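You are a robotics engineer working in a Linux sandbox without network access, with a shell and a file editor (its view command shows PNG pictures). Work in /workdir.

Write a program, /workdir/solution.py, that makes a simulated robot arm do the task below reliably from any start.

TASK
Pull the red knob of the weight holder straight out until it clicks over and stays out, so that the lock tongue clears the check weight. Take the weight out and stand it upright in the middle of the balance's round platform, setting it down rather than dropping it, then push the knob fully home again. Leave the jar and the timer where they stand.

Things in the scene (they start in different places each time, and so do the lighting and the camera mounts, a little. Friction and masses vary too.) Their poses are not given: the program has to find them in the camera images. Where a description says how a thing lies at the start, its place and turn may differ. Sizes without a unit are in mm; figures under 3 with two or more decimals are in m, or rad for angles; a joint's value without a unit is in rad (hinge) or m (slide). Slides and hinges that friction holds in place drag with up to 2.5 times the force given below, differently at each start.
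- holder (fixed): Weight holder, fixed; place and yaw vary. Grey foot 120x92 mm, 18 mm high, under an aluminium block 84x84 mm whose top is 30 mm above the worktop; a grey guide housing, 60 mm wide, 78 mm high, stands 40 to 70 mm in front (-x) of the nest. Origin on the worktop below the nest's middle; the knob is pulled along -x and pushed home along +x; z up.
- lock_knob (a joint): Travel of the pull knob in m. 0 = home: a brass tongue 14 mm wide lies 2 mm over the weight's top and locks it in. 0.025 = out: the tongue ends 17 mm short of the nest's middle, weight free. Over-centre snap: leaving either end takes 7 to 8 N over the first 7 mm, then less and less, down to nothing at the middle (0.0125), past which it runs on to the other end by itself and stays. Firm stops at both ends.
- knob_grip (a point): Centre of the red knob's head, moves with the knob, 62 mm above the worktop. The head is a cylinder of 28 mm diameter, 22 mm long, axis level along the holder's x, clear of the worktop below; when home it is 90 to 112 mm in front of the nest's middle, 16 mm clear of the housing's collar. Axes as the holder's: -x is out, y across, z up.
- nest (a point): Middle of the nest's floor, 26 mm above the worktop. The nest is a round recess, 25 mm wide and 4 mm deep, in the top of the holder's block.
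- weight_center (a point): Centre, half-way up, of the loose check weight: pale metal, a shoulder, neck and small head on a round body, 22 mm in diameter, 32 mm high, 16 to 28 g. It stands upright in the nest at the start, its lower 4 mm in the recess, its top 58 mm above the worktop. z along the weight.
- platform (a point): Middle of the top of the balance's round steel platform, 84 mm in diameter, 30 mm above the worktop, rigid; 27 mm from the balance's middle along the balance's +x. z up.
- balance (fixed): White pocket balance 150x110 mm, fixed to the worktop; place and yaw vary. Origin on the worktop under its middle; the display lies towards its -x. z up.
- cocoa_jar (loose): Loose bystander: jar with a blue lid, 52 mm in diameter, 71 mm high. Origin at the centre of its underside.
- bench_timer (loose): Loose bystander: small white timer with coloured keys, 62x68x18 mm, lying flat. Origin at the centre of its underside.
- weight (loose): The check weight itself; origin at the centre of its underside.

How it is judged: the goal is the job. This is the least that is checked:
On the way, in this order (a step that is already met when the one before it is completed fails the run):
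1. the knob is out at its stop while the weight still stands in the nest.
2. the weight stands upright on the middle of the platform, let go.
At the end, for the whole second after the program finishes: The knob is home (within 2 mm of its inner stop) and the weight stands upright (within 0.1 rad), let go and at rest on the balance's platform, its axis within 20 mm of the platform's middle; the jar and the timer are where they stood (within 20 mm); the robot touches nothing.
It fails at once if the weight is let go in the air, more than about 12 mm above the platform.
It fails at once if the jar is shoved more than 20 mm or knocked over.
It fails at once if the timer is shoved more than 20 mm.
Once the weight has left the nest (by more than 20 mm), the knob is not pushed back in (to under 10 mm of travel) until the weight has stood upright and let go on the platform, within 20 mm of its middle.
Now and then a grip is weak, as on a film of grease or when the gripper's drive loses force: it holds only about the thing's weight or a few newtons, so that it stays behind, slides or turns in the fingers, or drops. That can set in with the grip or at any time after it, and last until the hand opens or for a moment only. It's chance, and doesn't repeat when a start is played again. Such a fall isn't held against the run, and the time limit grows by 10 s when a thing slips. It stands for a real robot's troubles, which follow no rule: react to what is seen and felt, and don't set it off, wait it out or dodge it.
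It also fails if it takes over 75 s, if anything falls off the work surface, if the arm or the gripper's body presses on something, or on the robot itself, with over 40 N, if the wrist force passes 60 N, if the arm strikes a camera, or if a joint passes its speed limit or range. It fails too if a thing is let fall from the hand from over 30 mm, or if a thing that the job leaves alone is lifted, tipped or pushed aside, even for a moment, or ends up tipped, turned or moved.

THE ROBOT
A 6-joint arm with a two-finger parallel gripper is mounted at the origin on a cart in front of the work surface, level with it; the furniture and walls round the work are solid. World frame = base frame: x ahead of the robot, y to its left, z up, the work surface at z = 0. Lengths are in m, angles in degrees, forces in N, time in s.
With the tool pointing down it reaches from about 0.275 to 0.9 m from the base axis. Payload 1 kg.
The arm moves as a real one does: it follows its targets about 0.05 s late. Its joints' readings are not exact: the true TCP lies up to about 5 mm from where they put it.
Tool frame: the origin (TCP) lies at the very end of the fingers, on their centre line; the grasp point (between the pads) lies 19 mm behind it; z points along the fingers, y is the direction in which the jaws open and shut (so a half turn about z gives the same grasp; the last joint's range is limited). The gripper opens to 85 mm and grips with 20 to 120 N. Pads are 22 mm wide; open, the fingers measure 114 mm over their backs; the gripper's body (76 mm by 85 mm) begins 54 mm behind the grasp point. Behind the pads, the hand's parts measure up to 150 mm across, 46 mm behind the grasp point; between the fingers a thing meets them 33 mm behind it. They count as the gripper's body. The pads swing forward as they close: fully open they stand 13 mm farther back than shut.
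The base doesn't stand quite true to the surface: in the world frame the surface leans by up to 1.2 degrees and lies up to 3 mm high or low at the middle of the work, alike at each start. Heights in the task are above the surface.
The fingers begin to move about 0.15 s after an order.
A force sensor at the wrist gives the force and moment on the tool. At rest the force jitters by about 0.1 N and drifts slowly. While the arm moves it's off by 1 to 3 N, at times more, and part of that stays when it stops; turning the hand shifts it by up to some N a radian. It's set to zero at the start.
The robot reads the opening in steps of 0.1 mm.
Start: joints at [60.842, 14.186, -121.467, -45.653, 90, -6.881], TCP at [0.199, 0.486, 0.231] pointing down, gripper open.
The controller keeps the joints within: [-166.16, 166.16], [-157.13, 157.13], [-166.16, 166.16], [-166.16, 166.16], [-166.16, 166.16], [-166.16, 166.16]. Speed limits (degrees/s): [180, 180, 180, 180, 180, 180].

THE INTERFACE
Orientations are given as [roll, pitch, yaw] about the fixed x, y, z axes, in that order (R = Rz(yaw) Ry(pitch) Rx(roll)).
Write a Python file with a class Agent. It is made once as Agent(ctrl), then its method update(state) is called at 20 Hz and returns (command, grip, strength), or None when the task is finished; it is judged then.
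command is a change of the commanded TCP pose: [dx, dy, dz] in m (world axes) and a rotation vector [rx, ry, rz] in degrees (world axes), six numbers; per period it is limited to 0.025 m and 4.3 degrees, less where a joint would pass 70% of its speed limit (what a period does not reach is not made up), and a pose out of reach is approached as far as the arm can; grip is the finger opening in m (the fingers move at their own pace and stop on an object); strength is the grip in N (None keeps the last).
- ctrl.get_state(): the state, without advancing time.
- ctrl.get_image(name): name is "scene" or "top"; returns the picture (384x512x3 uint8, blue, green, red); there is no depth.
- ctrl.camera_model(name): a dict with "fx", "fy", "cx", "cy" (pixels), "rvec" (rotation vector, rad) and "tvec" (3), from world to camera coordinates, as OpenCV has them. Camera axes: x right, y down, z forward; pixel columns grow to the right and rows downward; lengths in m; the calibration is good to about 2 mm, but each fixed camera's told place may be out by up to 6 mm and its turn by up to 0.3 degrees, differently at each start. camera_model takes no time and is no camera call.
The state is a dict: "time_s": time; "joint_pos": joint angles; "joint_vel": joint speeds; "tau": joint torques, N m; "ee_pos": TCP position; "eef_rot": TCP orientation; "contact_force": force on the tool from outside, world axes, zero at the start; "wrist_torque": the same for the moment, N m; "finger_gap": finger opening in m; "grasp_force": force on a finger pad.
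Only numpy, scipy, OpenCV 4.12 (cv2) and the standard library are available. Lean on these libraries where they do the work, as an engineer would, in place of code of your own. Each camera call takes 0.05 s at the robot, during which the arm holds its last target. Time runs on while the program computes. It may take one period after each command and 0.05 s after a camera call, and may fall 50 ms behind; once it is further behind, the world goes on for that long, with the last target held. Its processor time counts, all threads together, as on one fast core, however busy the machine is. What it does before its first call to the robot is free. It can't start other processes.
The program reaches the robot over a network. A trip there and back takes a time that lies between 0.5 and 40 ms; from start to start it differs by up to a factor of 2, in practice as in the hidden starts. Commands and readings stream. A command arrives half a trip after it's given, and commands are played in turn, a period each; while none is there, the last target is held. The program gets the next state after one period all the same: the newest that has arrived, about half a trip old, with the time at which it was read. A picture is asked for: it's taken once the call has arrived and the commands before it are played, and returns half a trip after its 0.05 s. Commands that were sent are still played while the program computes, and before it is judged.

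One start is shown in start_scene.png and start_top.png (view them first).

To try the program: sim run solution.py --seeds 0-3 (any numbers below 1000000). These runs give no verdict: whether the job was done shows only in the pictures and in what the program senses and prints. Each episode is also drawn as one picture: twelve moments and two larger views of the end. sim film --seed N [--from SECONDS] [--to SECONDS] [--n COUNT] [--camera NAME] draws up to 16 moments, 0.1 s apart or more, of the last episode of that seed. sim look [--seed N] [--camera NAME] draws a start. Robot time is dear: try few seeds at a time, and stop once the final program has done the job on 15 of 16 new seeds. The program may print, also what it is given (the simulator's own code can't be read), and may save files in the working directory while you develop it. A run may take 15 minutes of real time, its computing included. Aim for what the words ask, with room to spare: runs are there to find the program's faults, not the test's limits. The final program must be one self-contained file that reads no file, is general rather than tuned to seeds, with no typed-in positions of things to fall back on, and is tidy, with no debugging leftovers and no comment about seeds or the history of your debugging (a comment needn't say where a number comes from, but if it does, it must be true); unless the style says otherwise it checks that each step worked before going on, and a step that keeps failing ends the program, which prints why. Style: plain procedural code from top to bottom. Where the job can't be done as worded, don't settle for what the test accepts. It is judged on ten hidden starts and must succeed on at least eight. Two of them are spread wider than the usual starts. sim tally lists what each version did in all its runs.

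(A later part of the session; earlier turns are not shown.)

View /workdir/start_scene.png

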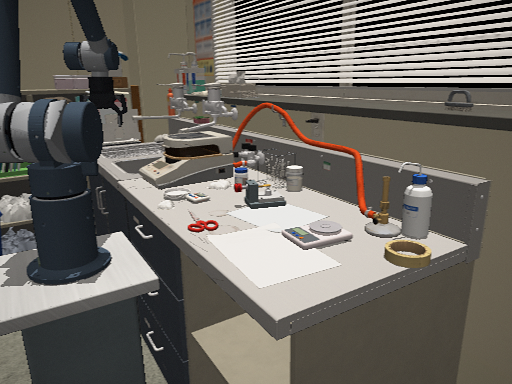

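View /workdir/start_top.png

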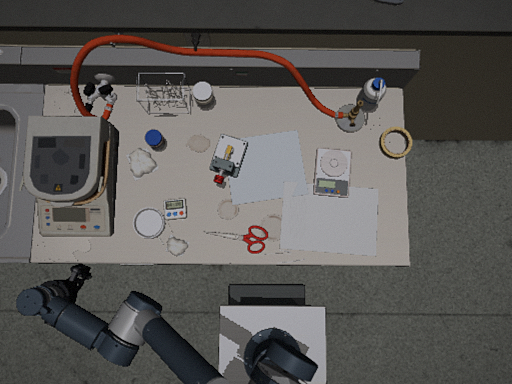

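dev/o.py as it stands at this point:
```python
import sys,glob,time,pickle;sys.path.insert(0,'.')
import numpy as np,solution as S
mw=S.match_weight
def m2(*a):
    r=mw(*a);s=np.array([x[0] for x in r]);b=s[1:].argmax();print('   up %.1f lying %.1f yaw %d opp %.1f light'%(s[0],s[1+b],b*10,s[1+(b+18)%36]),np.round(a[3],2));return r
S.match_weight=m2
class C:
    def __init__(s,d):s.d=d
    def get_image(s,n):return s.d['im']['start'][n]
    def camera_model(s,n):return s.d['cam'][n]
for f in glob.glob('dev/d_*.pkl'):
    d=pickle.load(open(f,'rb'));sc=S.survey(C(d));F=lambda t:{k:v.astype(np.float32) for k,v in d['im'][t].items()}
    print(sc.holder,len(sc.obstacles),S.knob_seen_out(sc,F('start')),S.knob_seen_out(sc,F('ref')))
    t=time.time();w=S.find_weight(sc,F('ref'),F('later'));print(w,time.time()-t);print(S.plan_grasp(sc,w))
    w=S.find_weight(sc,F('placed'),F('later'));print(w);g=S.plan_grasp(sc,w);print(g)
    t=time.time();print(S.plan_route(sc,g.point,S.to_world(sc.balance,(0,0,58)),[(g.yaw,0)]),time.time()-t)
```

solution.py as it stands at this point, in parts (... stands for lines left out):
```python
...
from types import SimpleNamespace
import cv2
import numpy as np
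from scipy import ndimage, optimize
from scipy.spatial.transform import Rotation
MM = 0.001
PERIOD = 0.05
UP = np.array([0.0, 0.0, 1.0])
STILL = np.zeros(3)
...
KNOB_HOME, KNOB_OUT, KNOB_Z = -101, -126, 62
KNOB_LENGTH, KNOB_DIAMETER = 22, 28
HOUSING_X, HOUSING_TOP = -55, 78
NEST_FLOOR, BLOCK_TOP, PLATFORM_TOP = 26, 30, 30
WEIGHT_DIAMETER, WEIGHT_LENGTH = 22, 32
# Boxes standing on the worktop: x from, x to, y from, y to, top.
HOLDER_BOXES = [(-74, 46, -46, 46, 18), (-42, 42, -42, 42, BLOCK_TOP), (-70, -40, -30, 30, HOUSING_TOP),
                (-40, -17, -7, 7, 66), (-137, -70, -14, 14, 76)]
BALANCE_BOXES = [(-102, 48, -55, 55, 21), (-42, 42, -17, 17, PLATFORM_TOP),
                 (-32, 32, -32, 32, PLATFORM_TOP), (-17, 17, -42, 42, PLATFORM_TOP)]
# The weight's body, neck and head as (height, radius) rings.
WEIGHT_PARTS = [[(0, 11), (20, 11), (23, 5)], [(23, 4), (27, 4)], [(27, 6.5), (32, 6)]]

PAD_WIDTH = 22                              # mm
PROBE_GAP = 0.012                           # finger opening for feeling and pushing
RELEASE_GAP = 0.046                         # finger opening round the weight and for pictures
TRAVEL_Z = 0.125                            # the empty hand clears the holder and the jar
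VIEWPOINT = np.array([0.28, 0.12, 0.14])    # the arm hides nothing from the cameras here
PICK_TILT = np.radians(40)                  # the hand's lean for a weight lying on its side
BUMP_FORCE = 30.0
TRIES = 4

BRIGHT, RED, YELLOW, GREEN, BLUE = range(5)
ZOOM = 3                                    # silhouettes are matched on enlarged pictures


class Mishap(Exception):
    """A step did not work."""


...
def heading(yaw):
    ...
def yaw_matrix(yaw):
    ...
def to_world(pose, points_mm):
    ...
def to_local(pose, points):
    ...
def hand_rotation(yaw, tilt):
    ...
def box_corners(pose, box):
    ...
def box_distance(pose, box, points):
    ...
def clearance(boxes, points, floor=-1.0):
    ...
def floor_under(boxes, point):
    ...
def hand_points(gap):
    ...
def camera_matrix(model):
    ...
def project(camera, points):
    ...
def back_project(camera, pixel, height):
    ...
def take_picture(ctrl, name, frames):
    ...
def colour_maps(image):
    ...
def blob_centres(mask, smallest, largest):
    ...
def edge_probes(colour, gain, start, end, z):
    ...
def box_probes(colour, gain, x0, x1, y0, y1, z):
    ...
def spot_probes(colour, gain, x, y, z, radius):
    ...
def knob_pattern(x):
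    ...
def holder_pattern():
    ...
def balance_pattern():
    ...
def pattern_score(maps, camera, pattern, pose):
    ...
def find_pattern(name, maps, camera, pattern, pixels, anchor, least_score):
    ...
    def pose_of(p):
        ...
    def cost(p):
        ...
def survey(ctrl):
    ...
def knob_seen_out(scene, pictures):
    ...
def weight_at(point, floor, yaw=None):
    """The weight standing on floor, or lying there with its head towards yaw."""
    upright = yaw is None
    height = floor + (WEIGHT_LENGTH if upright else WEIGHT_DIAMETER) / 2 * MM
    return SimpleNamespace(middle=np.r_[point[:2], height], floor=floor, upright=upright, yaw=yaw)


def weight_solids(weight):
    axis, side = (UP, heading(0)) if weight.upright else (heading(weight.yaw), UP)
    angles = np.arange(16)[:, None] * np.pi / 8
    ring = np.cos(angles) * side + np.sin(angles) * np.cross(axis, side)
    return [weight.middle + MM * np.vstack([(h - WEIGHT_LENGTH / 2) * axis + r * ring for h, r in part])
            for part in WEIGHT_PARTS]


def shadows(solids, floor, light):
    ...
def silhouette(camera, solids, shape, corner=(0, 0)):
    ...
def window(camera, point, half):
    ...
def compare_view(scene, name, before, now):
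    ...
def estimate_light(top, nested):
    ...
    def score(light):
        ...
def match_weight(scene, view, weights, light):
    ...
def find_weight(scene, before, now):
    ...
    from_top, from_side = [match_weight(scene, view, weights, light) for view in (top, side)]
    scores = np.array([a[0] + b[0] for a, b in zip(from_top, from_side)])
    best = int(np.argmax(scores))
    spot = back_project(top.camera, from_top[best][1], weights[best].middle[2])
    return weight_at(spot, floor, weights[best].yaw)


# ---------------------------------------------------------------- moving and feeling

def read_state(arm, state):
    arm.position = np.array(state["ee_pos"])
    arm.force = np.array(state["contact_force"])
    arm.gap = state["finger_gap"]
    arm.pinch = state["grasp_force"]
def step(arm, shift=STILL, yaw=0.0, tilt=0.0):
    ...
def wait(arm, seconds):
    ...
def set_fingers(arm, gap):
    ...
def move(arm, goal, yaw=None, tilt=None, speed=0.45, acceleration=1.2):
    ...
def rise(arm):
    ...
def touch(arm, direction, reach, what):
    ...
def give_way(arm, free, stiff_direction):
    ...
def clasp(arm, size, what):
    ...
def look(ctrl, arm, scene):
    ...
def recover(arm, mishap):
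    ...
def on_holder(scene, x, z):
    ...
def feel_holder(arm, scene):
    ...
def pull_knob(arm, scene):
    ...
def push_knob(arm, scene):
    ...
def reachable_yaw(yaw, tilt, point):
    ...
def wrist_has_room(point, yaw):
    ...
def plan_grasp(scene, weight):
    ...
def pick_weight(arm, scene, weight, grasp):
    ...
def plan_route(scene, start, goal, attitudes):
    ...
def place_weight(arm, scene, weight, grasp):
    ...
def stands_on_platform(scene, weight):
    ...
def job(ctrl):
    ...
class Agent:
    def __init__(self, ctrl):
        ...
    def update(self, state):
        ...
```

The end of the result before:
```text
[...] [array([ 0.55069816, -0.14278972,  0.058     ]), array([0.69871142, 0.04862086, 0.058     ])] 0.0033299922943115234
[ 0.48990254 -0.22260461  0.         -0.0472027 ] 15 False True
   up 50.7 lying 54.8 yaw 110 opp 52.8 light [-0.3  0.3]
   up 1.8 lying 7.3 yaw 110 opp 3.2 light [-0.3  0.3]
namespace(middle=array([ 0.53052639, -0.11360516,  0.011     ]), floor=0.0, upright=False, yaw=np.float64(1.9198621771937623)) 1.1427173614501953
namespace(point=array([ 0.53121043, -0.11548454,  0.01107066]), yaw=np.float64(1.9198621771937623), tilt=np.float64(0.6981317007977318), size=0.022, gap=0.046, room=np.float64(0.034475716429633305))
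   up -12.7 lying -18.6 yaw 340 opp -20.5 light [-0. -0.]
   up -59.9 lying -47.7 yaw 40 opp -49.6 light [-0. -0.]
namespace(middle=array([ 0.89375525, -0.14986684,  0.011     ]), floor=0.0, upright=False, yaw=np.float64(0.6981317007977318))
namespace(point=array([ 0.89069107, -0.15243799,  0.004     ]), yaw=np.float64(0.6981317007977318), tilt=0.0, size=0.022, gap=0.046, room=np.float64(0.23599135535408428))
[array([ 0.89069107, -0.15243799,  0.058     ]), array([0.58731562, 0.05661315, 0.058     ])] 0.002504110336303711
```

```bash
cd /workdir; cat > dev/o2.py <<'E'
import sys,glob,time,pickle;sys.path.insert(0,'.')
import numpy as np,solution as S,cv2
class C:
    def __init__(s,d):s.d=d
    def get_image(s,n):return s.d['im']['start'][n]
    def camera_model(s,n):return s.d['cam'][n]
rows=[]
for f in glob.glob('dev/d_*.pkl'):
    d=pickle.load(open(f,'rb'));sc=S.survey(C(d));F=lambda t:{k:v.astype(np.float32) for k,v in d['im'][t].items()}
    t=time.process_time();w=S.find_weight(sc,F('ref'),F('later'));print(time.process_time()-t)
    v=S.compare_view(sc,'top',F('ref')['top'],F('later')['top']);r=[]
    for p in (w.middle,sc.holder[:3]+[0,0,.04]):
        c,sh,a=S.window(v.camera,p,30);z=lambda x:cv2.resize(x,None,fx=3,fy=3,interpolation=0)[a]
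        r+=[z(F('later')['top']),z(128+5*(F('later')['top']-F('ref')['top'])),np.dstack([v.changed[a],v.changed[a]-v.dark[a],S.silhouette(v.camera,S.weight_solids(w),sh,c)*.5])*255]
    rows.append(cv2.resize(np.hstack(r).clip(0,255).astype(np.uint8),None,fx=5,fy=5,interpolation=0))
v=S.compare_view(sc,'top',F('placed')['top'],F('later')['top'])
cv2.imwrite('dev/z.png',np.vstack(rows+[cv2.resize(np.dstack([v.changed]*3)*255,(1800,1350)).astype(np.uint8)[:700]]))
E
python3 dev/o2.py
```

View /workdir/dev/z.png

```text
1.644175654
1.9734501770000001
```

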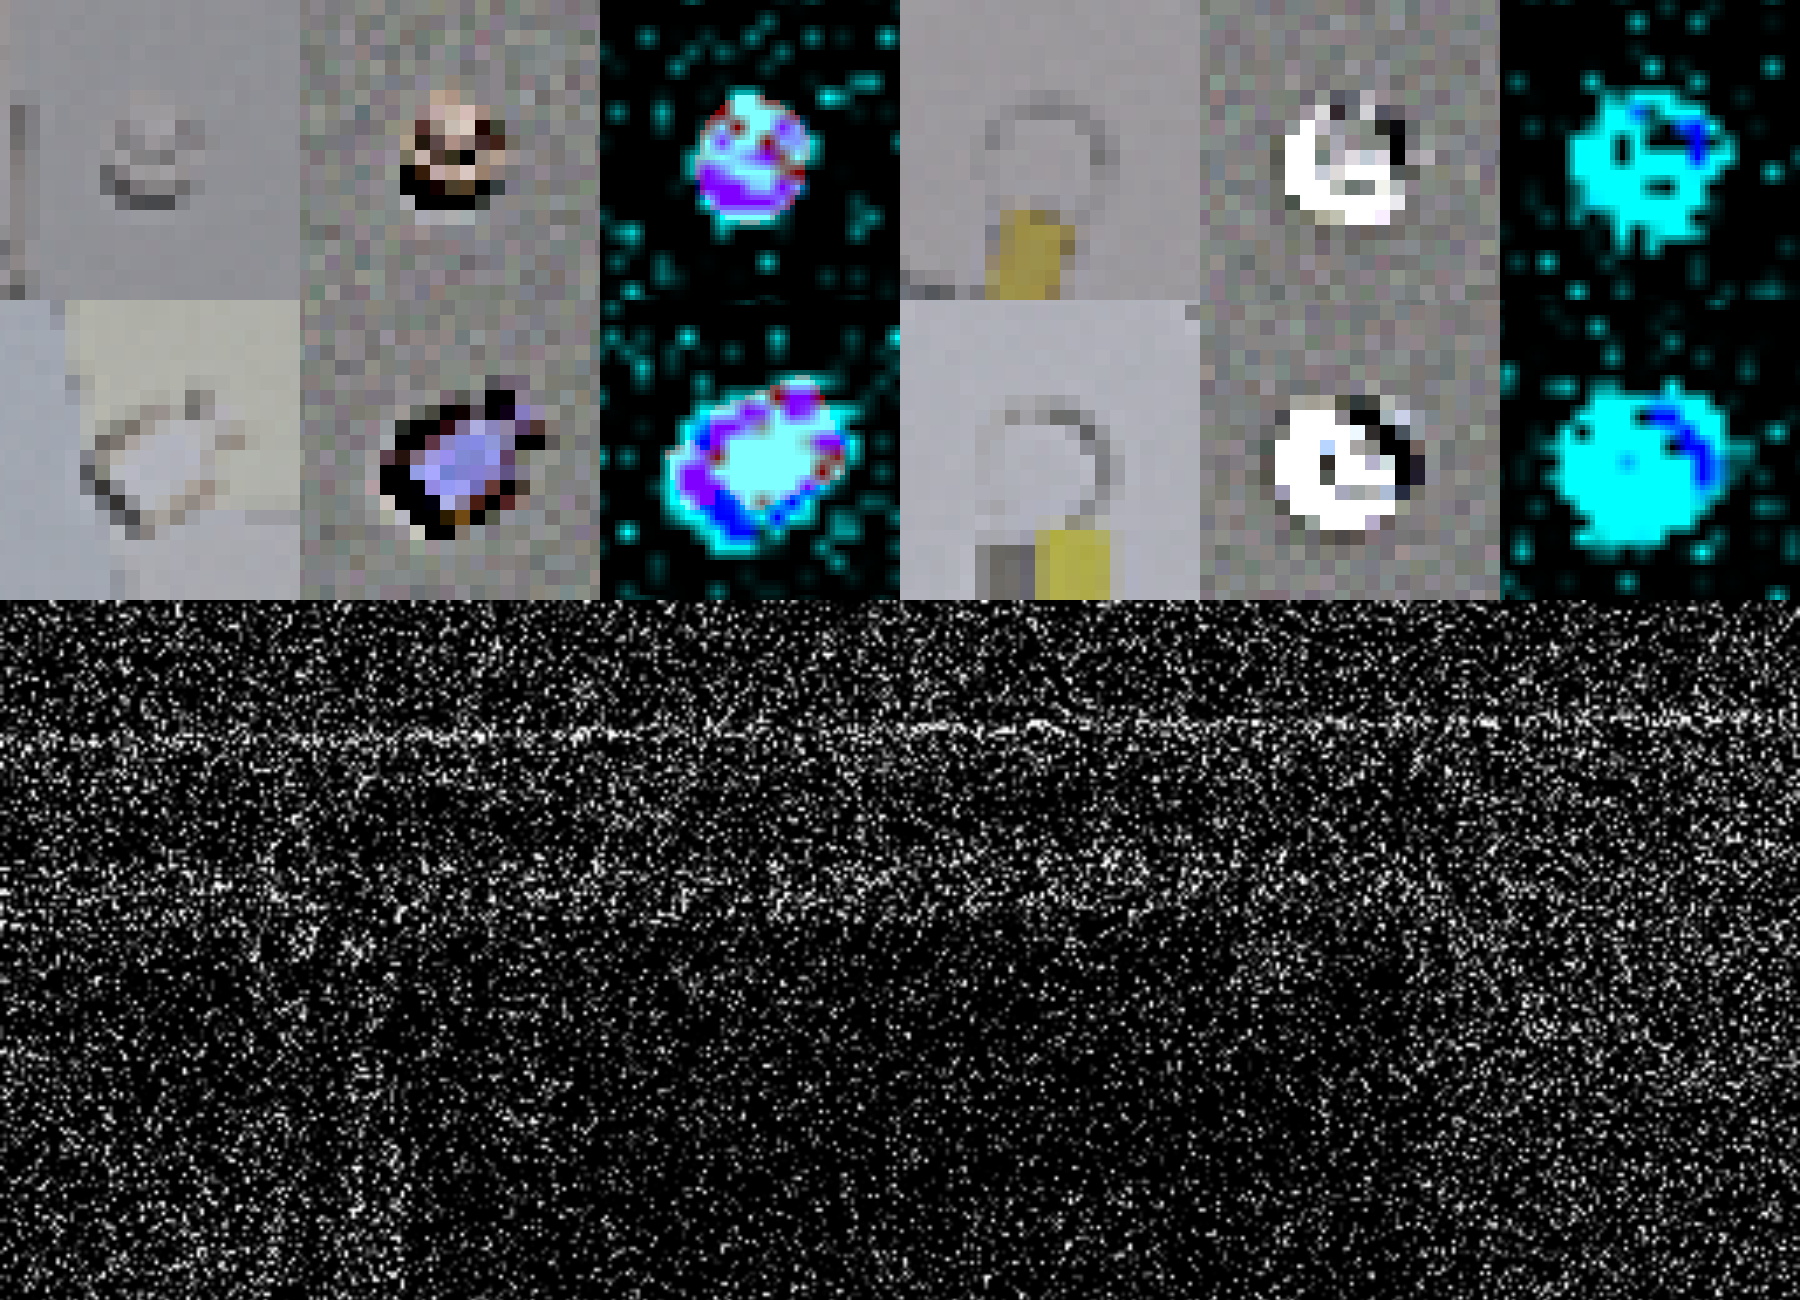

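```bash
cd /workdir; python3 - <<'E'
s=open('solution.py').read()
a=s.index("def weight_solids(weight):");b=s.index("# ---------------------------------------------------------------- moving and feeling")
new='''def weight_surface():
    """Closely spaced points on the weight, about its middle and with z along it, and their normals."""
    points, normals = [], []
    for (r0, h0), (r1, h1) in zip(WEIGHT_PROFILE, WEIGHT_PROFILE[1:]):
        length = np.hypot(r1 - r0, h1 - h0)
        for r, h in np.linspace((r0, h0), (r1, h1), int(length * 2) + 1):
            angles = np.linspace(0, 2 * np.pi, int(r * 13) + 1)
            ring = np.c_[np.cos(angles), np.sin(angles), 0 * angles]
            points.append((r * ring + (h - WEIGHT_LENGTH / 2) * UP) * MM)
            normals.append(((h1 - h0) * ring - (r1 - r0) * UP) / length)
    return np.vstack(points), np.vstack(normals)


def draw_weight(view, surface, weight, light, corner, size):
    """Layers of a square picture: the weight, four terms of its shading, and its shadow.

    light is how far a shadow is thrown in x and y per unit of height.
    """
    axes = np.eye(3) if weight.upright else yaw_matrix(weight.yaw)[[1, 2, 0]]
    points, normals = surface[0] @ axes + weight.middle, surface[1] @ axes
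    layers = np.zeros((size, size, 6), np.float32)

    def pixels(world):
        u, v = np.clip(np.round(project(view.camera, world) - corner), 0, size - 1).astype(int).T
        return v, u

    throw = np.array([light[0], light[1], -1])
    lit = points[normals @ throw < 0]
    layers[(*pixels(lit + np.maximum(lit[:, 2:] - weight.floor, 0) * throw), 5)] = 1
    towards_eye = view.eye - weight.middle
    facing = np.flatnonzero(normals @ towards_eye > 0)
    far_to_near = facing[np.argsort(points[facing] @ towards_eye)]
    n = normals[far_to_near]
    layers[pixels(points[far_to_near])] = np.c_[np.ones(len(n)), n, n[:, 2] ** 2, np.zeros(len(n))]
    return layers


def outline(camera, solids, shape):
    mask = np.zeros(shape, np.uint8)
    for points in solids:
        cv2.fillConvexPoly(mask, cv2.convexHull(np.round(project(camera, points)).astype(np.int32)), 1)
    return mask


def compare_view(scene, name, before, now):
    """A camera's two pictures, smoothed, and where they differ."""
    camera = scene.cameras[name]
    # The cameras disagree a little: shift the scene camera so that the knob falls on its picture.
    misses = (blob_centres(colour_maps(before)[RED] > 0.15, 25, 600)
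              - project(camera, to_world(scene.holder, (KNOB_OUT, 0, KNOB_Z))))
    du, dv = next((miss for miss in misses if name == "scene" and np.linalg.norm(miss) < 8), (0, 0))
    before, now = [cv2.GaussianBlur(picture, (3, 3), 0.55) for picture in (before, now)]
    changed = np.clip(np.linalg.norm(now - before, axis=2) / 3.5 - 1, 0, 1)
    return SimpleNamespace(camera=np.array([[1, 0, du], [0, 1, dv], [0, 0, 1]]) @ camera, before=before, now=now,
                           changed=changed, eye=-np.linalg.solve(camera[:, :3], camera[:, 3]))


def square_round(pixel, half):
    """The corner and the slices of a square of pixels."""
    u, v = corner = np.clip(np.round(pixel).astype(int) - half, 0, np.array([511, 383]) - 2 * half)
    return corner, np.s_[v:v + 2 * half + 1, u:u + 2 * half + 1]


def estimate_light(top, surface, nested):
    """The light's slant, from the shadow that the weight threw while it stood in the nest."""
    corner, area = square_round(project(top.camera, nested.middle), 14)
    was_dark = np.clip((0.95 - top.before[area].mean(axis=2) / top.now[area].mean(axis=2)) / 0.1, 0, 1)
    sparse = [part[::6] for part in surface]
    on_block = SimpleNamespace(middle=nested.middle, upright=True, floor=BLOCK_TOP * MM)

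    def score(light):
        return np.sum(draw_weight(top, sparse, on_block, light, corner, 29)[..., 5] * (was_dark - 0.5))

    slants = np.linspace(-0.9, 0.9, 13)
    return max([(x, y) for x in slants for y in slants], key=score)


def largest_change(view, where):
    """How much has changed in the weight-sized patch that changed most, and its pixel."""
    _, share, _, pixel = cv2.minMaxLoc(cv2.GaussianBlur(view.changed * (1 - view.nest) * where, (0, 0), 3))
    return share, np.array(pixel)


def fit_weight(scene, view, surface, weights, light, pixel):
    """For each of the weights: the log of what it leaves unexplained near pixel, and where it fits best."""
    half, search = 11, 3 * ZOOM
    middle, floor = weights[0].middle, weights[0].floor
    corner, area = square_round(pixel, half)

    # Pixels say nothing where the weight stood before, or where a thing may hide it.
    sight = middle + np.linspace(0.015, 0.25, 40)[:, None] * (view.eye - middle) / np.linalg.norm(view.eye - middle)
    hidden = outline(view.camera, [box_corners(pose, box) for pose, box in scene.boxes if box[4] * MM > floor + MM
                                   and box_distance(pose, box, sight).min() < 0.015], view.changed.shape)
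    trust = np.sqrt((1 - view.nest) * np.maximum(view.changed, 1 - hidden))[area].reshape(-1, 1)
    before, now = [trust * picture[area].reshape(-1, 3) for picture in (view.before, view.now)]

    fine = SimpleNamespace(camera=view.camera * [[ZOOM], [ZOOM], [1]], eye=view.eye)
    span = 2 * half * ZOOM + 1
    fits = []
    for weight in weights:
        layers = draw_weight(fine, surface, weight, light, project(fine.camera, weight.middle) - half * ZOOM - search,
                             span + 2 * search)
        layers = cv2.GaussianBlur(layers, (0, 0), 0.5 * ZOOM)
        shifted = sliding_window_view(layers, (span, span), axis=(0, 1))[..., ::ZOOM, ::ZOOM]
        terms = shifted.reshape(-1, 6, len(trust))
        # At each shift, the colours of the layers follow by linear least squares.
        target = now - before * (1 - terms[:, 0, :, None])
        terms = terms * trust.T
        moments = terms @ target
        colours = np.linalg.solve(terms @ terms.transpose(0, 2, 1) + 0.01 * np.eye(6), moments)
        errors = np.einsum("ijk,ijk->i", target, target) - np.einsum("ijk,ijk->i", moments, colours)
        dv, du = np.unravel_index(np.argmin(errors), shifted.shape[:2])
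        fits.append((np.log(errors.min() + 3000), corner + half + (search - np.array([du, dv])) / ZOOM))
    return fits


def find_weight(scene, before, now):
    """The weight's place and attitude, from pictures before and after it was taken from the nest."""
    surface = weight_surface()
    nested = weight_at(scene.holder, NEST_FLOOR * MM)
    top, side = [compare_view(scene, name, before[name], now[name]) for name in ("top", "scene")]
    shape = top.changed.shape
    light = estimate_light(top, surface, nested)
    for view in (top, side):
        corner, area = square_round(project(view.camera, nested.middle), 20)
        view.nest = np.zeros(shape, np.float32)
        drawn = draw_weight(view, surface, nested, light, corner, 41)
        view.nest[area] = cv2.dilate(drawn[..., 0] + drawn[..., 5], np.ones((3, 3)))

    # The weight is the largest change in front of the arm; with none outside the nest, it is still there.
    ahead = np.array([(x, y, 0) for x in (VIEWPOINT[0] + 0.07, 0.85) for y in (-0.5, 0.5)])
    share, top_pixel = largest_change(top, outline(top.camera, [ahead], shape))
    if share < 0.2:
        return nested
    floor = min(floor_under(scene.boxes, back_project(top.camera, top_pixel, 0.035)), BLOCK_TOP * MM)
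    spot = back_project(top.camera, top_pixel, floor + 0.012)
    near = np.zeros(shape, np.float32)
    near[square_round(project(side.camera, spot), 10)[1]] = 1
    share, side_pixel = largest_change(side, near)

    weights = [weight_at(spot, floor)] + [weight_at(spot, floor, yaw) for yaw in np.arange(24) * np.pi / 12]
    fits = fit_weight(scene, top, surface, weights, light, top_pixel)
    errors = np.array([error for error, _ in fits])
    if share > 0.1:
        errors += [error for error, _ in fit_weight(scene, side, surface, weights, light, side_pixel)]
    best = int(np.argmin(errors))
    return weight_at(back_project(top.camera, fits[best][1], weights[best].middle[2]), floor, weights[best].yaw)


'''
s=s[:a]+new+s[b:]
s=s.replace('''# The weight's body, neck and head as (height, radius) rings.
WEIGHT_PARTS = [[(0, 11), (20, 11), (23, 5)], [(23, 4), (27, 4)], [(27, 6.5), (32, 6)]]''','''# The weight's base, body, shoulder, neck and head as (radius, height).
WEIGHT_PROFILE = [(0, 0), (11, 0), (11, 20), (4, 23), (4, 27), (6.5, 27), (6.5, 31), (5, 32), (0, 32)]''')
s=s.replace("import numpy as np\n","import numpy as np\nfrom numpy.lib.stride_tricks import sliding_window_view\n").replace("# silhouettes are matched on enlarged pictures","# the weight is fitted to this fraction of a pixel")
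open('solution.py','w').write(s)
E
cat > dev/o.py <<'E'
import os;os.environ['OPENBLAS_NUM_THREADS']='1'
import sys,glob,time,pickle;sys.path.insert(0,'.')
import numpy as np,solution as S,cv2
cv2.setNumThreads(0)
mw=S.fit_weight;R=[]
def m2(sc,v,su,ws,li,px):
    r=mw(sc,v,su,ws,li,px);s=np.array([x[0] for x in r]);b=s[1:].argmin();print('     up %.2f lying %.2f yaw %d opp %.2f light'%(s[0],s[1+b],b*15,s[1+(b+12)%24]),np.round(li,2),(r[s.argmin()][1]-px).round(1));R.append((v,su,li,px,r,ws));return r
S.fit_weight=m2
class C:
    def __init__(s,d):s.d=d
    def get_image(s,n):return s.d['im']['start'][n]
    def camera_model(s,n):return s.d['cam'][n]
cases=[]
for f in sorted(glob.glob('dev/d_*.pkl')):
    d=pickle.load(open(f,'rb'));F=lambda t:{k:v.astype(np.float32) for k,v in d['im'][t].items()};cases.append((f,S.survey(C(d)),F('ref'),F('later')))
for f in sorted(glob.glob('dev/r_*.pkl')):
    d=pickle.load(open(f,'rb'))
    for i,(sc,a,b) in enumerate(d['finds']): cases.append((f+str(i),sc,a,b))
if len(sys.argv)>1: cases=[c for c in cases if any(k in c[0] for k in sys.argv[1:])]
T=[]
for n,(f,sc,a,b) in enumerate(cases):
    R.clear();t=time.process_time();w=S.find_weight(sc,a,b);print(n,f,'UP' if w.upright else 'LIE %.0f'%np.degrees(w.yaw),w.middle.round(4),'%.1f mm'%(1e3*np.linalg.norm(w.middle[:2]-sc.balance[:2])),'t%.2f'%(time.process_time()-t))
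    row=[]
    for v,su,li,px,r,ws in R:
        k=0 if w.upright else 1+int(round(w.yaw/np.pi*12));c,ar=S.square_round(px,11)
        fine=S.SimpleNamespace(camera=v.camera*[[3],[3],[1]],eye=v.eye)
        L=S.draw_weight(fine,su,ws[k],li,S.project(fine.camera,ws[k].middle)-(r[k][1]-c)*3-1,69)
        z=lambda x:cv2.resize(np.clip(x,0,255).astype(np.uint8),(138,138),interpolation=0)
        row+=[z(v.now[ar]),z(128+3*(v.now-v.before)[ar]),z((L[...,1:4]*100+128)-L[...,5:]*90)]
    while len(row)<6: row.append(np.zeros((138,138,3),np.uint8))
    row=np.hstack(row);cv2.putText(row,str(n),(2,14),0,.5,(0,0,255));T.append(row)
if len(T)%2:T.append(T[0]*0)
cv2.imwrite('dev/z.png',np.vstack([np.hstack(T[i:i+2]) for i in range(0,len(T),2)]))
E
python3 dev/o.py
```

View /workdir/dev/z.png

```text
     up 9.47 lying 10.00 yaw 345 opp 10.04 light [-0.15 -0.  ] [ 0. -1.]
     up 9.71 lying 10.25 yaw 75 opp 10.87 light [-0.15 -0.  ] [0.3 3. ]
0 dev/d_-143.pkl UP [ 0.6343 -0.0385  0.016 ] 108.3 mm t1.98
     up 10.93 lying 10.23 yaw 315 opp 11.03 light [-0.    0.15] [ 0.7 -0.7]
1 dev/d_-223.pkl LIE 315 [ 0.5317 -0.1179  0.011 ] 183.2 mm t0.98
```

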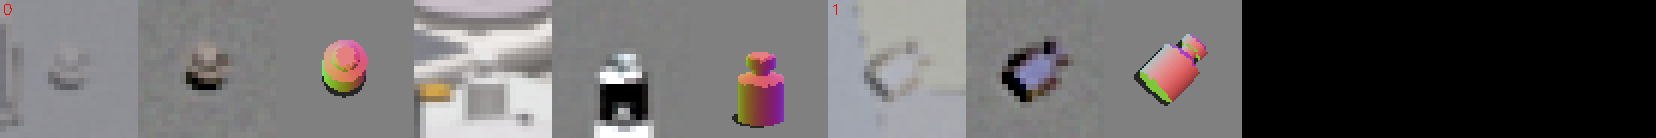

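```bash
cd /workdir; cat > dev/wrap.py <<'E'

# ---- test wrapper
import pickle
T={'finds':[],'log':[],'drop':None,'n':0,'knob':0}
_fw,_pw,_pk,_rs,_sv,_pg,_cl,_t=find_weight,place_weight,pull_knob,read_state,survey,plan_grasp,clasp,touch
def survey(ctrl):
    s=_sv(ctrl);T['scene']=s;T['id']='%d_%d'%(s.holder[0]*1000,s.holder[1]*1000);T['rng']=np.random.default_rng(int(abs(s.holder[1])*200)+SALT);print(T['id'],s.holder.round(3),s.balance.round(3));return s
def read_state(arm,st):
    _rs(arm,st);T['t']=st['time_s'];T['log'].append(dict(st,aim=arm.aim.copy(),grip=arm.grip,tag=''))
def save(): pickle.dump(dict(finds=T['finds'],log=T['log'],h=T['scene'].holder+np.r_[T['scene'].offset,0]),open('/workdir/dev/r_%s_%d.pkl'%(T['id'],SALT),'wb'))
def find_weight(sc,a,b):
    T['finds'].append((sc,a,b));w=_fw(sc,a,b);print('%.1f'%T['t'],'found',w.middle.round(3),w.yaw and round(np.degrees(w.yaw)));return w
def plan_grasp(sc,w):
    g=_pg(sc,w);print('  grasp yaw %.0f tilt %.0f size %.0f gap %.0f room %.1f'%(np.degrees(g.yaw),np.degrees(g.tilt),g.size*1e3,g.gap*1e3,g.room*1e3),'offset',(sc.offset*1e3).round(1));return g
def clasp(arm,size,what):
    p=arm.position;r=yield from _cl(arm,size,what);print('%.1f'%T['t'],'clasp',what,round(arm.gap*1e3,1),((arm.position-p)*1e3).round(1),arm.force.round(1));return r
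def touch(arm,d,reach,what):
    r=yield from _t(arm,d,reach,what);print('%.1f'%T['t'],'touch',what,((r-T['scene'].offset)*1e3).round(1),arm.force.round(1));return r
def place_weight(*a):
    T['n']+=1
    if T['n']<=DROPS: T['drop']=int(T['rng'].integers(*WHEN));print('  will drop at',T['drop'])
    yield from _pw(*a)
def pull_knob(arm,sc):
    T['knob']+=1;yield from _pk(arm,sc)
_A=Agent
class Agent(_A):
    def update(s,st):
        c=_A.update(s,st)
        if c is None: save();return c
        if T['drop'] is not None:
            T['drop']-=1
            if T['drop']<0: c=(c[0],c[1]+.010,c[2])
            if T['drop']<-5: T['drop']=None
        if KNOB and T['knob']==1 and c[2]==40: c=(c[0],.030,c[2])
        return c
E
mk(){ (cat solution.py; echo "$2"; cat dev/wrap.py) > dev/$1.py; }; mk w1 "SALT=1;DROPS=1;WHEN=(8,28);KNOB=0"; sim run dev/w1.py --seeds 8-11
```

```text
seed 8: ran (24.52 s, 0.32 s of it while the program computed)
  peaks (forces smoothed over 0.04 s; joint_speed as a share of its limit): {'wrist_N': 15.61, 'joint_speed': 0.37}
  printed:
    554_194 [0.554 0.195 0.    0.252] [ 0.627 -0.137  0.    -0.108]
    4.6 touch holder [502.1 182.3  75.9] [-8.1 -0.9 11.9]
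    7.7 touch knob [432.8 163.2  52.1] [-7.8 -0.7  7.1]
    10.4 clasp knob 27.3 [ 0.3  0.8 -0.8] [-1.9  1.7  2. ]
      grasp yaw 14 tilt 0 size 22 gap 46 room 17.1 offset [-2.7 -0.1 -2.1]
    17.8 clasp weight 20.0 [1.1 0.3 0.4] [-0.5  1.6  0.3]
      will drop at 27
    Setback: the weight slipped out of the fingers.
    22.6 found [ 0.617 -0.061  0.011] 315
    The weight lies at [ 0.617 -0.061  0.011].
    Stopped: there is no room for the fingers round the weight.
seed 9: ran (74.76 s, 1.72 s of it while the program computed)
  peaks (forces smoothed over 0.04 s; joint_speed as a share of its limit): {'wrist_N': 20.82, 'joint_speed': 0.42}
  printed:
    699_-27 [ 0.699 -0.028  0.     0.57 ] [0.658 0.211 0.    0.334]
    5.8 touch holder [654.1 -56.2  72.3] [-11.3   0.9  13.4]
    8.5 touch knob [587.5 -99.6  52.8] [-11.4  -1.5   9.2]
    11.5 clasp knob 27.3 [-0.6  3.6 -1.1] [ 2.3 -1.7 -0.2]
      grasp yaw 33 tilt 0 size 22 gap 46 room 17.1 offset [-10.   -2.7  -5.7]
    19.8 clasp weight 20.0 [ 0.7 -0.1  0.3] [-0.1 -0.5 -0.2]
      will drop at 16
    Setback: the weight slipped out of the fingers.
    24.0 found [0.722 0.097 0.011] 75
    The weight lies at [0.722 0.097 0.011].
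      grasp yaw 75 tilt 0 size 22 gap 46 room 46.0 offset [-10.   -2.7  -5.7]
    29.6 touch ground round the weight [ 7.217e+02  9.310e+01 -4.000e-01] [-12.9  -1.6  16.1]
    30.9 clasp weight 20.3 [-0.5 -0.1  4.4] [-0.   0.1  0.4]
    35.0 touch platform [659.5 211.4  37.1] [-1.  -0.3  5.8]
    37.7 found [0.661 0.216 0.041] 90
    The weight lies at [0.661 0.216 0.041].
      grasp yaw 90 tilt 0 size 22 gap 46 room 140.1 offset [-10.   -2.7  -5.7]
    42.4 touch ground round the weight [661.4 212.6  31.4] [-7.3 -2.  10.4]
    43.8 clasp weight 20.3 [-0.   0.   4.5] [0.2 0.1 0.1]
    46.5 touch platform [659.5 211.4  37.1] [-1.6 -0.4  6. ]
    49.2 found [0.655 0.215 0.041] 90
    The weight lies at [0.655 0.215 0.041].
      grasp yaw 90 tilt 0 size 22 gap 46 room 141.2 offset [-10.   -2.7  -5.7]
    54.0 touch ground round the weight [655.  211.3  31.4] [-7.3 -2.3 10.6]
    55.4 clasp weight 20.3 [-0.   0.1  4.5] [-0.  -0.   0.1]
    58.2 touch platform [659.5 211.4  37.1] [-1.4 -0.6  5.9]
    60.9 found [0.663 0.215 0.041] 90
    The weight lies at [0.663 0.215 0.041].
      grasp yaw 90 tilt 0 size 22 gap 46 room 141.0 offset [-10.   -2.7  -5.7]
    65.7 touch ground round the weight [663.6 211.6  31.3] [-7.2 -2.1 10.9]
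    67.0 clasp weight 20.3 [0.  0.1 4.5] [-0.1  0.1  0.1]
    69.9 touch platform [659.5 211.5  37.1] [-1.8 -0.2  5.9]
    72.6 found [0.661 0.215 0.041] 90
    The weight lies at [0.661 0.215 0.041].
    Stopped: the weight could not be stood on the platform.
seed 10: ran (25.48 s, 0.7 s of it while the program computed)
  peaks (forces smoothed over 0.04 s; joint_speed as a share of its limit): {'wrist_N': 16.4, 'joint_speed': 0.34}
  printed:
    574_40 [ 0.575  0.04   0.    -0.276] [ 0.575 -0.154  0.     0.273]
    5.2 touch holder [522.8  56.5  74.1] [-9.  -0.2 13.8]
    8.5 touch knob [455.1  74.4  52.2] [-7.3  1.3  7.2]
    11.5 clasp knob 27.3 [ 0.2 -5.1 -0.9] [-3.2 -0.3  5.6]
      grasp yaw -16 tilt 0 size 22 gap 46 room 17.1 offset [-2.5 -3.6 -3.9]
    19.1 clasp weight 20.0 [ 1.1 -0.   0.2] [0.2 0.1 0.5]
      will drop at 16
    Setback: the weight slipped out of the fingers.
    23.3 found [ 0.538 -0.097  0.011] 195
    The weight lies at [ 0.538 -0.097  0.011].
    Stopped: there is no room for the fingers round the weight.
seed 11: ran (45.85 s, 0.68 s of it while the program computed)
  peaks (forces smoothed over 0.04 s; joint_speed as a share of its limit): {'wrist_N': 20.08, 'joint_speed': 0.37}
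  printed:
    582_57 [ 0.582  0.058  0.    -0.25 ] [ 0.532 -0.244  0.    -0.298]
    5.2 touch holder [529.8  72.8  74.3] [-10.6  -0.4  15.4]
    8.9 touch knob [468.3  87.3  52.6] [-8.9  1.   7.9]
    11.6 clasp knob 27.3 [ 1.3 -0.  -0.2] [-0.2  2.4  1.5]
      grasp yaw -14 tilt 0 size 22 gap 46 room 17.1 offset [ 5.5 -0.4 -3.7]
    19.2 clasp weight 20.2 [1.  0.  0.2] [-0.4  0.3  0.6]
      will drop at 20
    Setback: the weight slipped out of the fingers.
    23.6 found [ 0.56  -0.071  0.016] None
    The weight stands at [ 0.56  -0.071  0.016].
      grasp yaw -14 tilt 0 size 22 gap 46 room 32.7 offset [ 5.5 -0.4 -3.7]
    29.0 touch ground round the weight [560.6 -70.9  -4.6] [-11.9   1.   17.2]
    30.3 clasp weight 20.5 [-0.6  0.2  4. ] [-0.7  0.1  0.7]
    34.8 touch platform [ 533.5 -244.8   28.3] [-1.2  1.   6.2]
    37.7 found [ 0.531 -0.246  0.046] None
    42.0 touch knob's stop [463.   88.7  52.8] [-7.8  1.2  7.5]
    Done: the weight stands 2 mm from the platform's middle and the knob is home.
seed 8 drawn, picture: /workdir/pics/film_16_8.png
seed 9 drawn, picture: /workdir/pics/film_16_9.png
seed 10 drawn, picture: /workdir/pics/film_16_10.png
seed 11 drawn, picture: /workdir/pics/film_16_11.png
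4 run
```

```bash
cd /workdir; python3 dev/o.py r_; python3 - <<'E'
import pickle,cv2,numpy as np,sys
sys.path.insert(0,'.');import solution as S
o=[]
for f,p in (('554_194',[.617,-.061,.011]),('574_40',[.538,-.097,.011])):
    sc,a,b=pickle.load(open('dev/r_%s_1.pkl'%f,'rb'))['finds'][0]
    for n in('top','scene'):
        c,ar=S.square_round(S.project(sc.cameras[n],np.array(p)),32);o.append(cv2.resize(b[n][ar],None,fx=7,fy=7,interpolation=cv2.INTER_CUBIC))
    print(S.to_local(sc.balance,np.array(p)),np.degrees(sc.balance[3]))
cv2.imwrite('dev/z2.png',np.hstack(o).clip(0,255).astype(np.uint8))
E
```

View /workdir/dev/z.png

View /workdir/dev/z2.png

```text
     up 10.97 lying 10.13 yaw 315 opp 10.79 light [-0. -0.] [ 1.  -1.3]
     up 10.28 lying 9.53 yaw 300 opp 9.89 light [-0. -0.] [2. 2.]
0 dev/r_554_194_1.pkl0 LIE 315 [ 0.6168 -0.0615  0.011 ] 75.8 mm t1.74
     up 11.16 lying 10.14 yaw 195 opp 10.50 light [-0.    0.15] [0. 1.]
     up 10.42 lying 9.82 yaw 195 opp 10.35 light [-0.    0.15] [1.7 1.7]
1 dev/r_574_40_1.pkl0 LIE 195 [ 0.538 -0.097  0.011] 67.6 mm t1.47
     up 10.47 lying 11.47 yaw 300 opp 11.50 light [-0.6  -0.45] [ 0.3 -1.7]
     up 11.13 lying 10.91 yaw 45 opp 10.96 light [-0.6  -0.45] [ 1. -3.]
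2 dev/r_582_57_1.pkl0 UP [ 0.5602 -0.071   0.016 ] 175.2 mm t1.57
     up 11.23 lying 12.21 yaw 225 opp 12.53 light [-0.6  -0.45] [-0.7 -2.7]
     up 11.83 lying 11.67 yaw 225 opp 11.89 light [-0.6  -0.45] [ 0.3 -0.7]
3 dev/r_582_57_1.pkl1 UP [ 0.5312 -0.2463  0.046 ] 2.5 mm t1.47
     up 11.85 lying 10.67 yaw 75 opp 12.14 light [-0.3 -0. ] [-1. -1.]
     up 12.28 lying 11.20 yaw 30 opp 11.30 light [-0.3 -0. ] [ 1.3 -0.7]
4 dev/r_699_-27_1.pkl0 LIE 75 [0.7222 0.0966 0.011 ] 131.2 mm t1.57
     up 12.09 lying 10.98 yaw 90 opp 12.47 light [-0.3 -0. ] [-1.3 -1. ]
     up 11.66 lying 10.71 yaw 75 opp 11.34 light [-0.3 -0. ] [-0.3 -0.7]
5 dev/r_699_-27_1.pkl1 LIE 90 [0.661  0.2162 0.041 ] 6.3 mm t1.66
     up 12.09 lying 10.44 yaw 90 opp 12.22 light [-0.3 -0. ] [-1.  0.]
     up 11.62 lying 10.90 yaw 75 opp 11.36 light [-0.3 -0. ] [ 0.3 -0.7]
6 dev/r_699_-27_1.pkl2 LIE 90 [0.6546 0.215  0.041 ] 5.1 mm t1.58
     up 11.94 lying 10.51 yaw 90 opp 12.19 light [-0.3 -0. ] [-1.  -1.7]
     up 11.68 lying 10.86 yaw 75 opp 11.32 light [-0.3 -0. ] [ 0.  -0.7]
7 dev/r_699_-27_1.pkl3 LIE 90 [0.6631 0.2152 0.041 ] 7.0 mm t1.72
     up 11.99 lying 10.49 yaw 90 opp 12.19 light [-0.3 -0. ] [-1. -2.]
     up 11.62 lying 10.87 yaw 75 opp 11.36 light [-0.3 -0. ] [ 0.3 -0.3]
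8 dev/r_699_-27_1.pkl4 LIE 90 [0.661  0.2152 0.041 ] 5.5 mm t1.65
[-18.03425076  74.10670309  11.        ] -6.172647487286125
[-19.79584946  64.69186643  11.        ] 15.669043246116956
```

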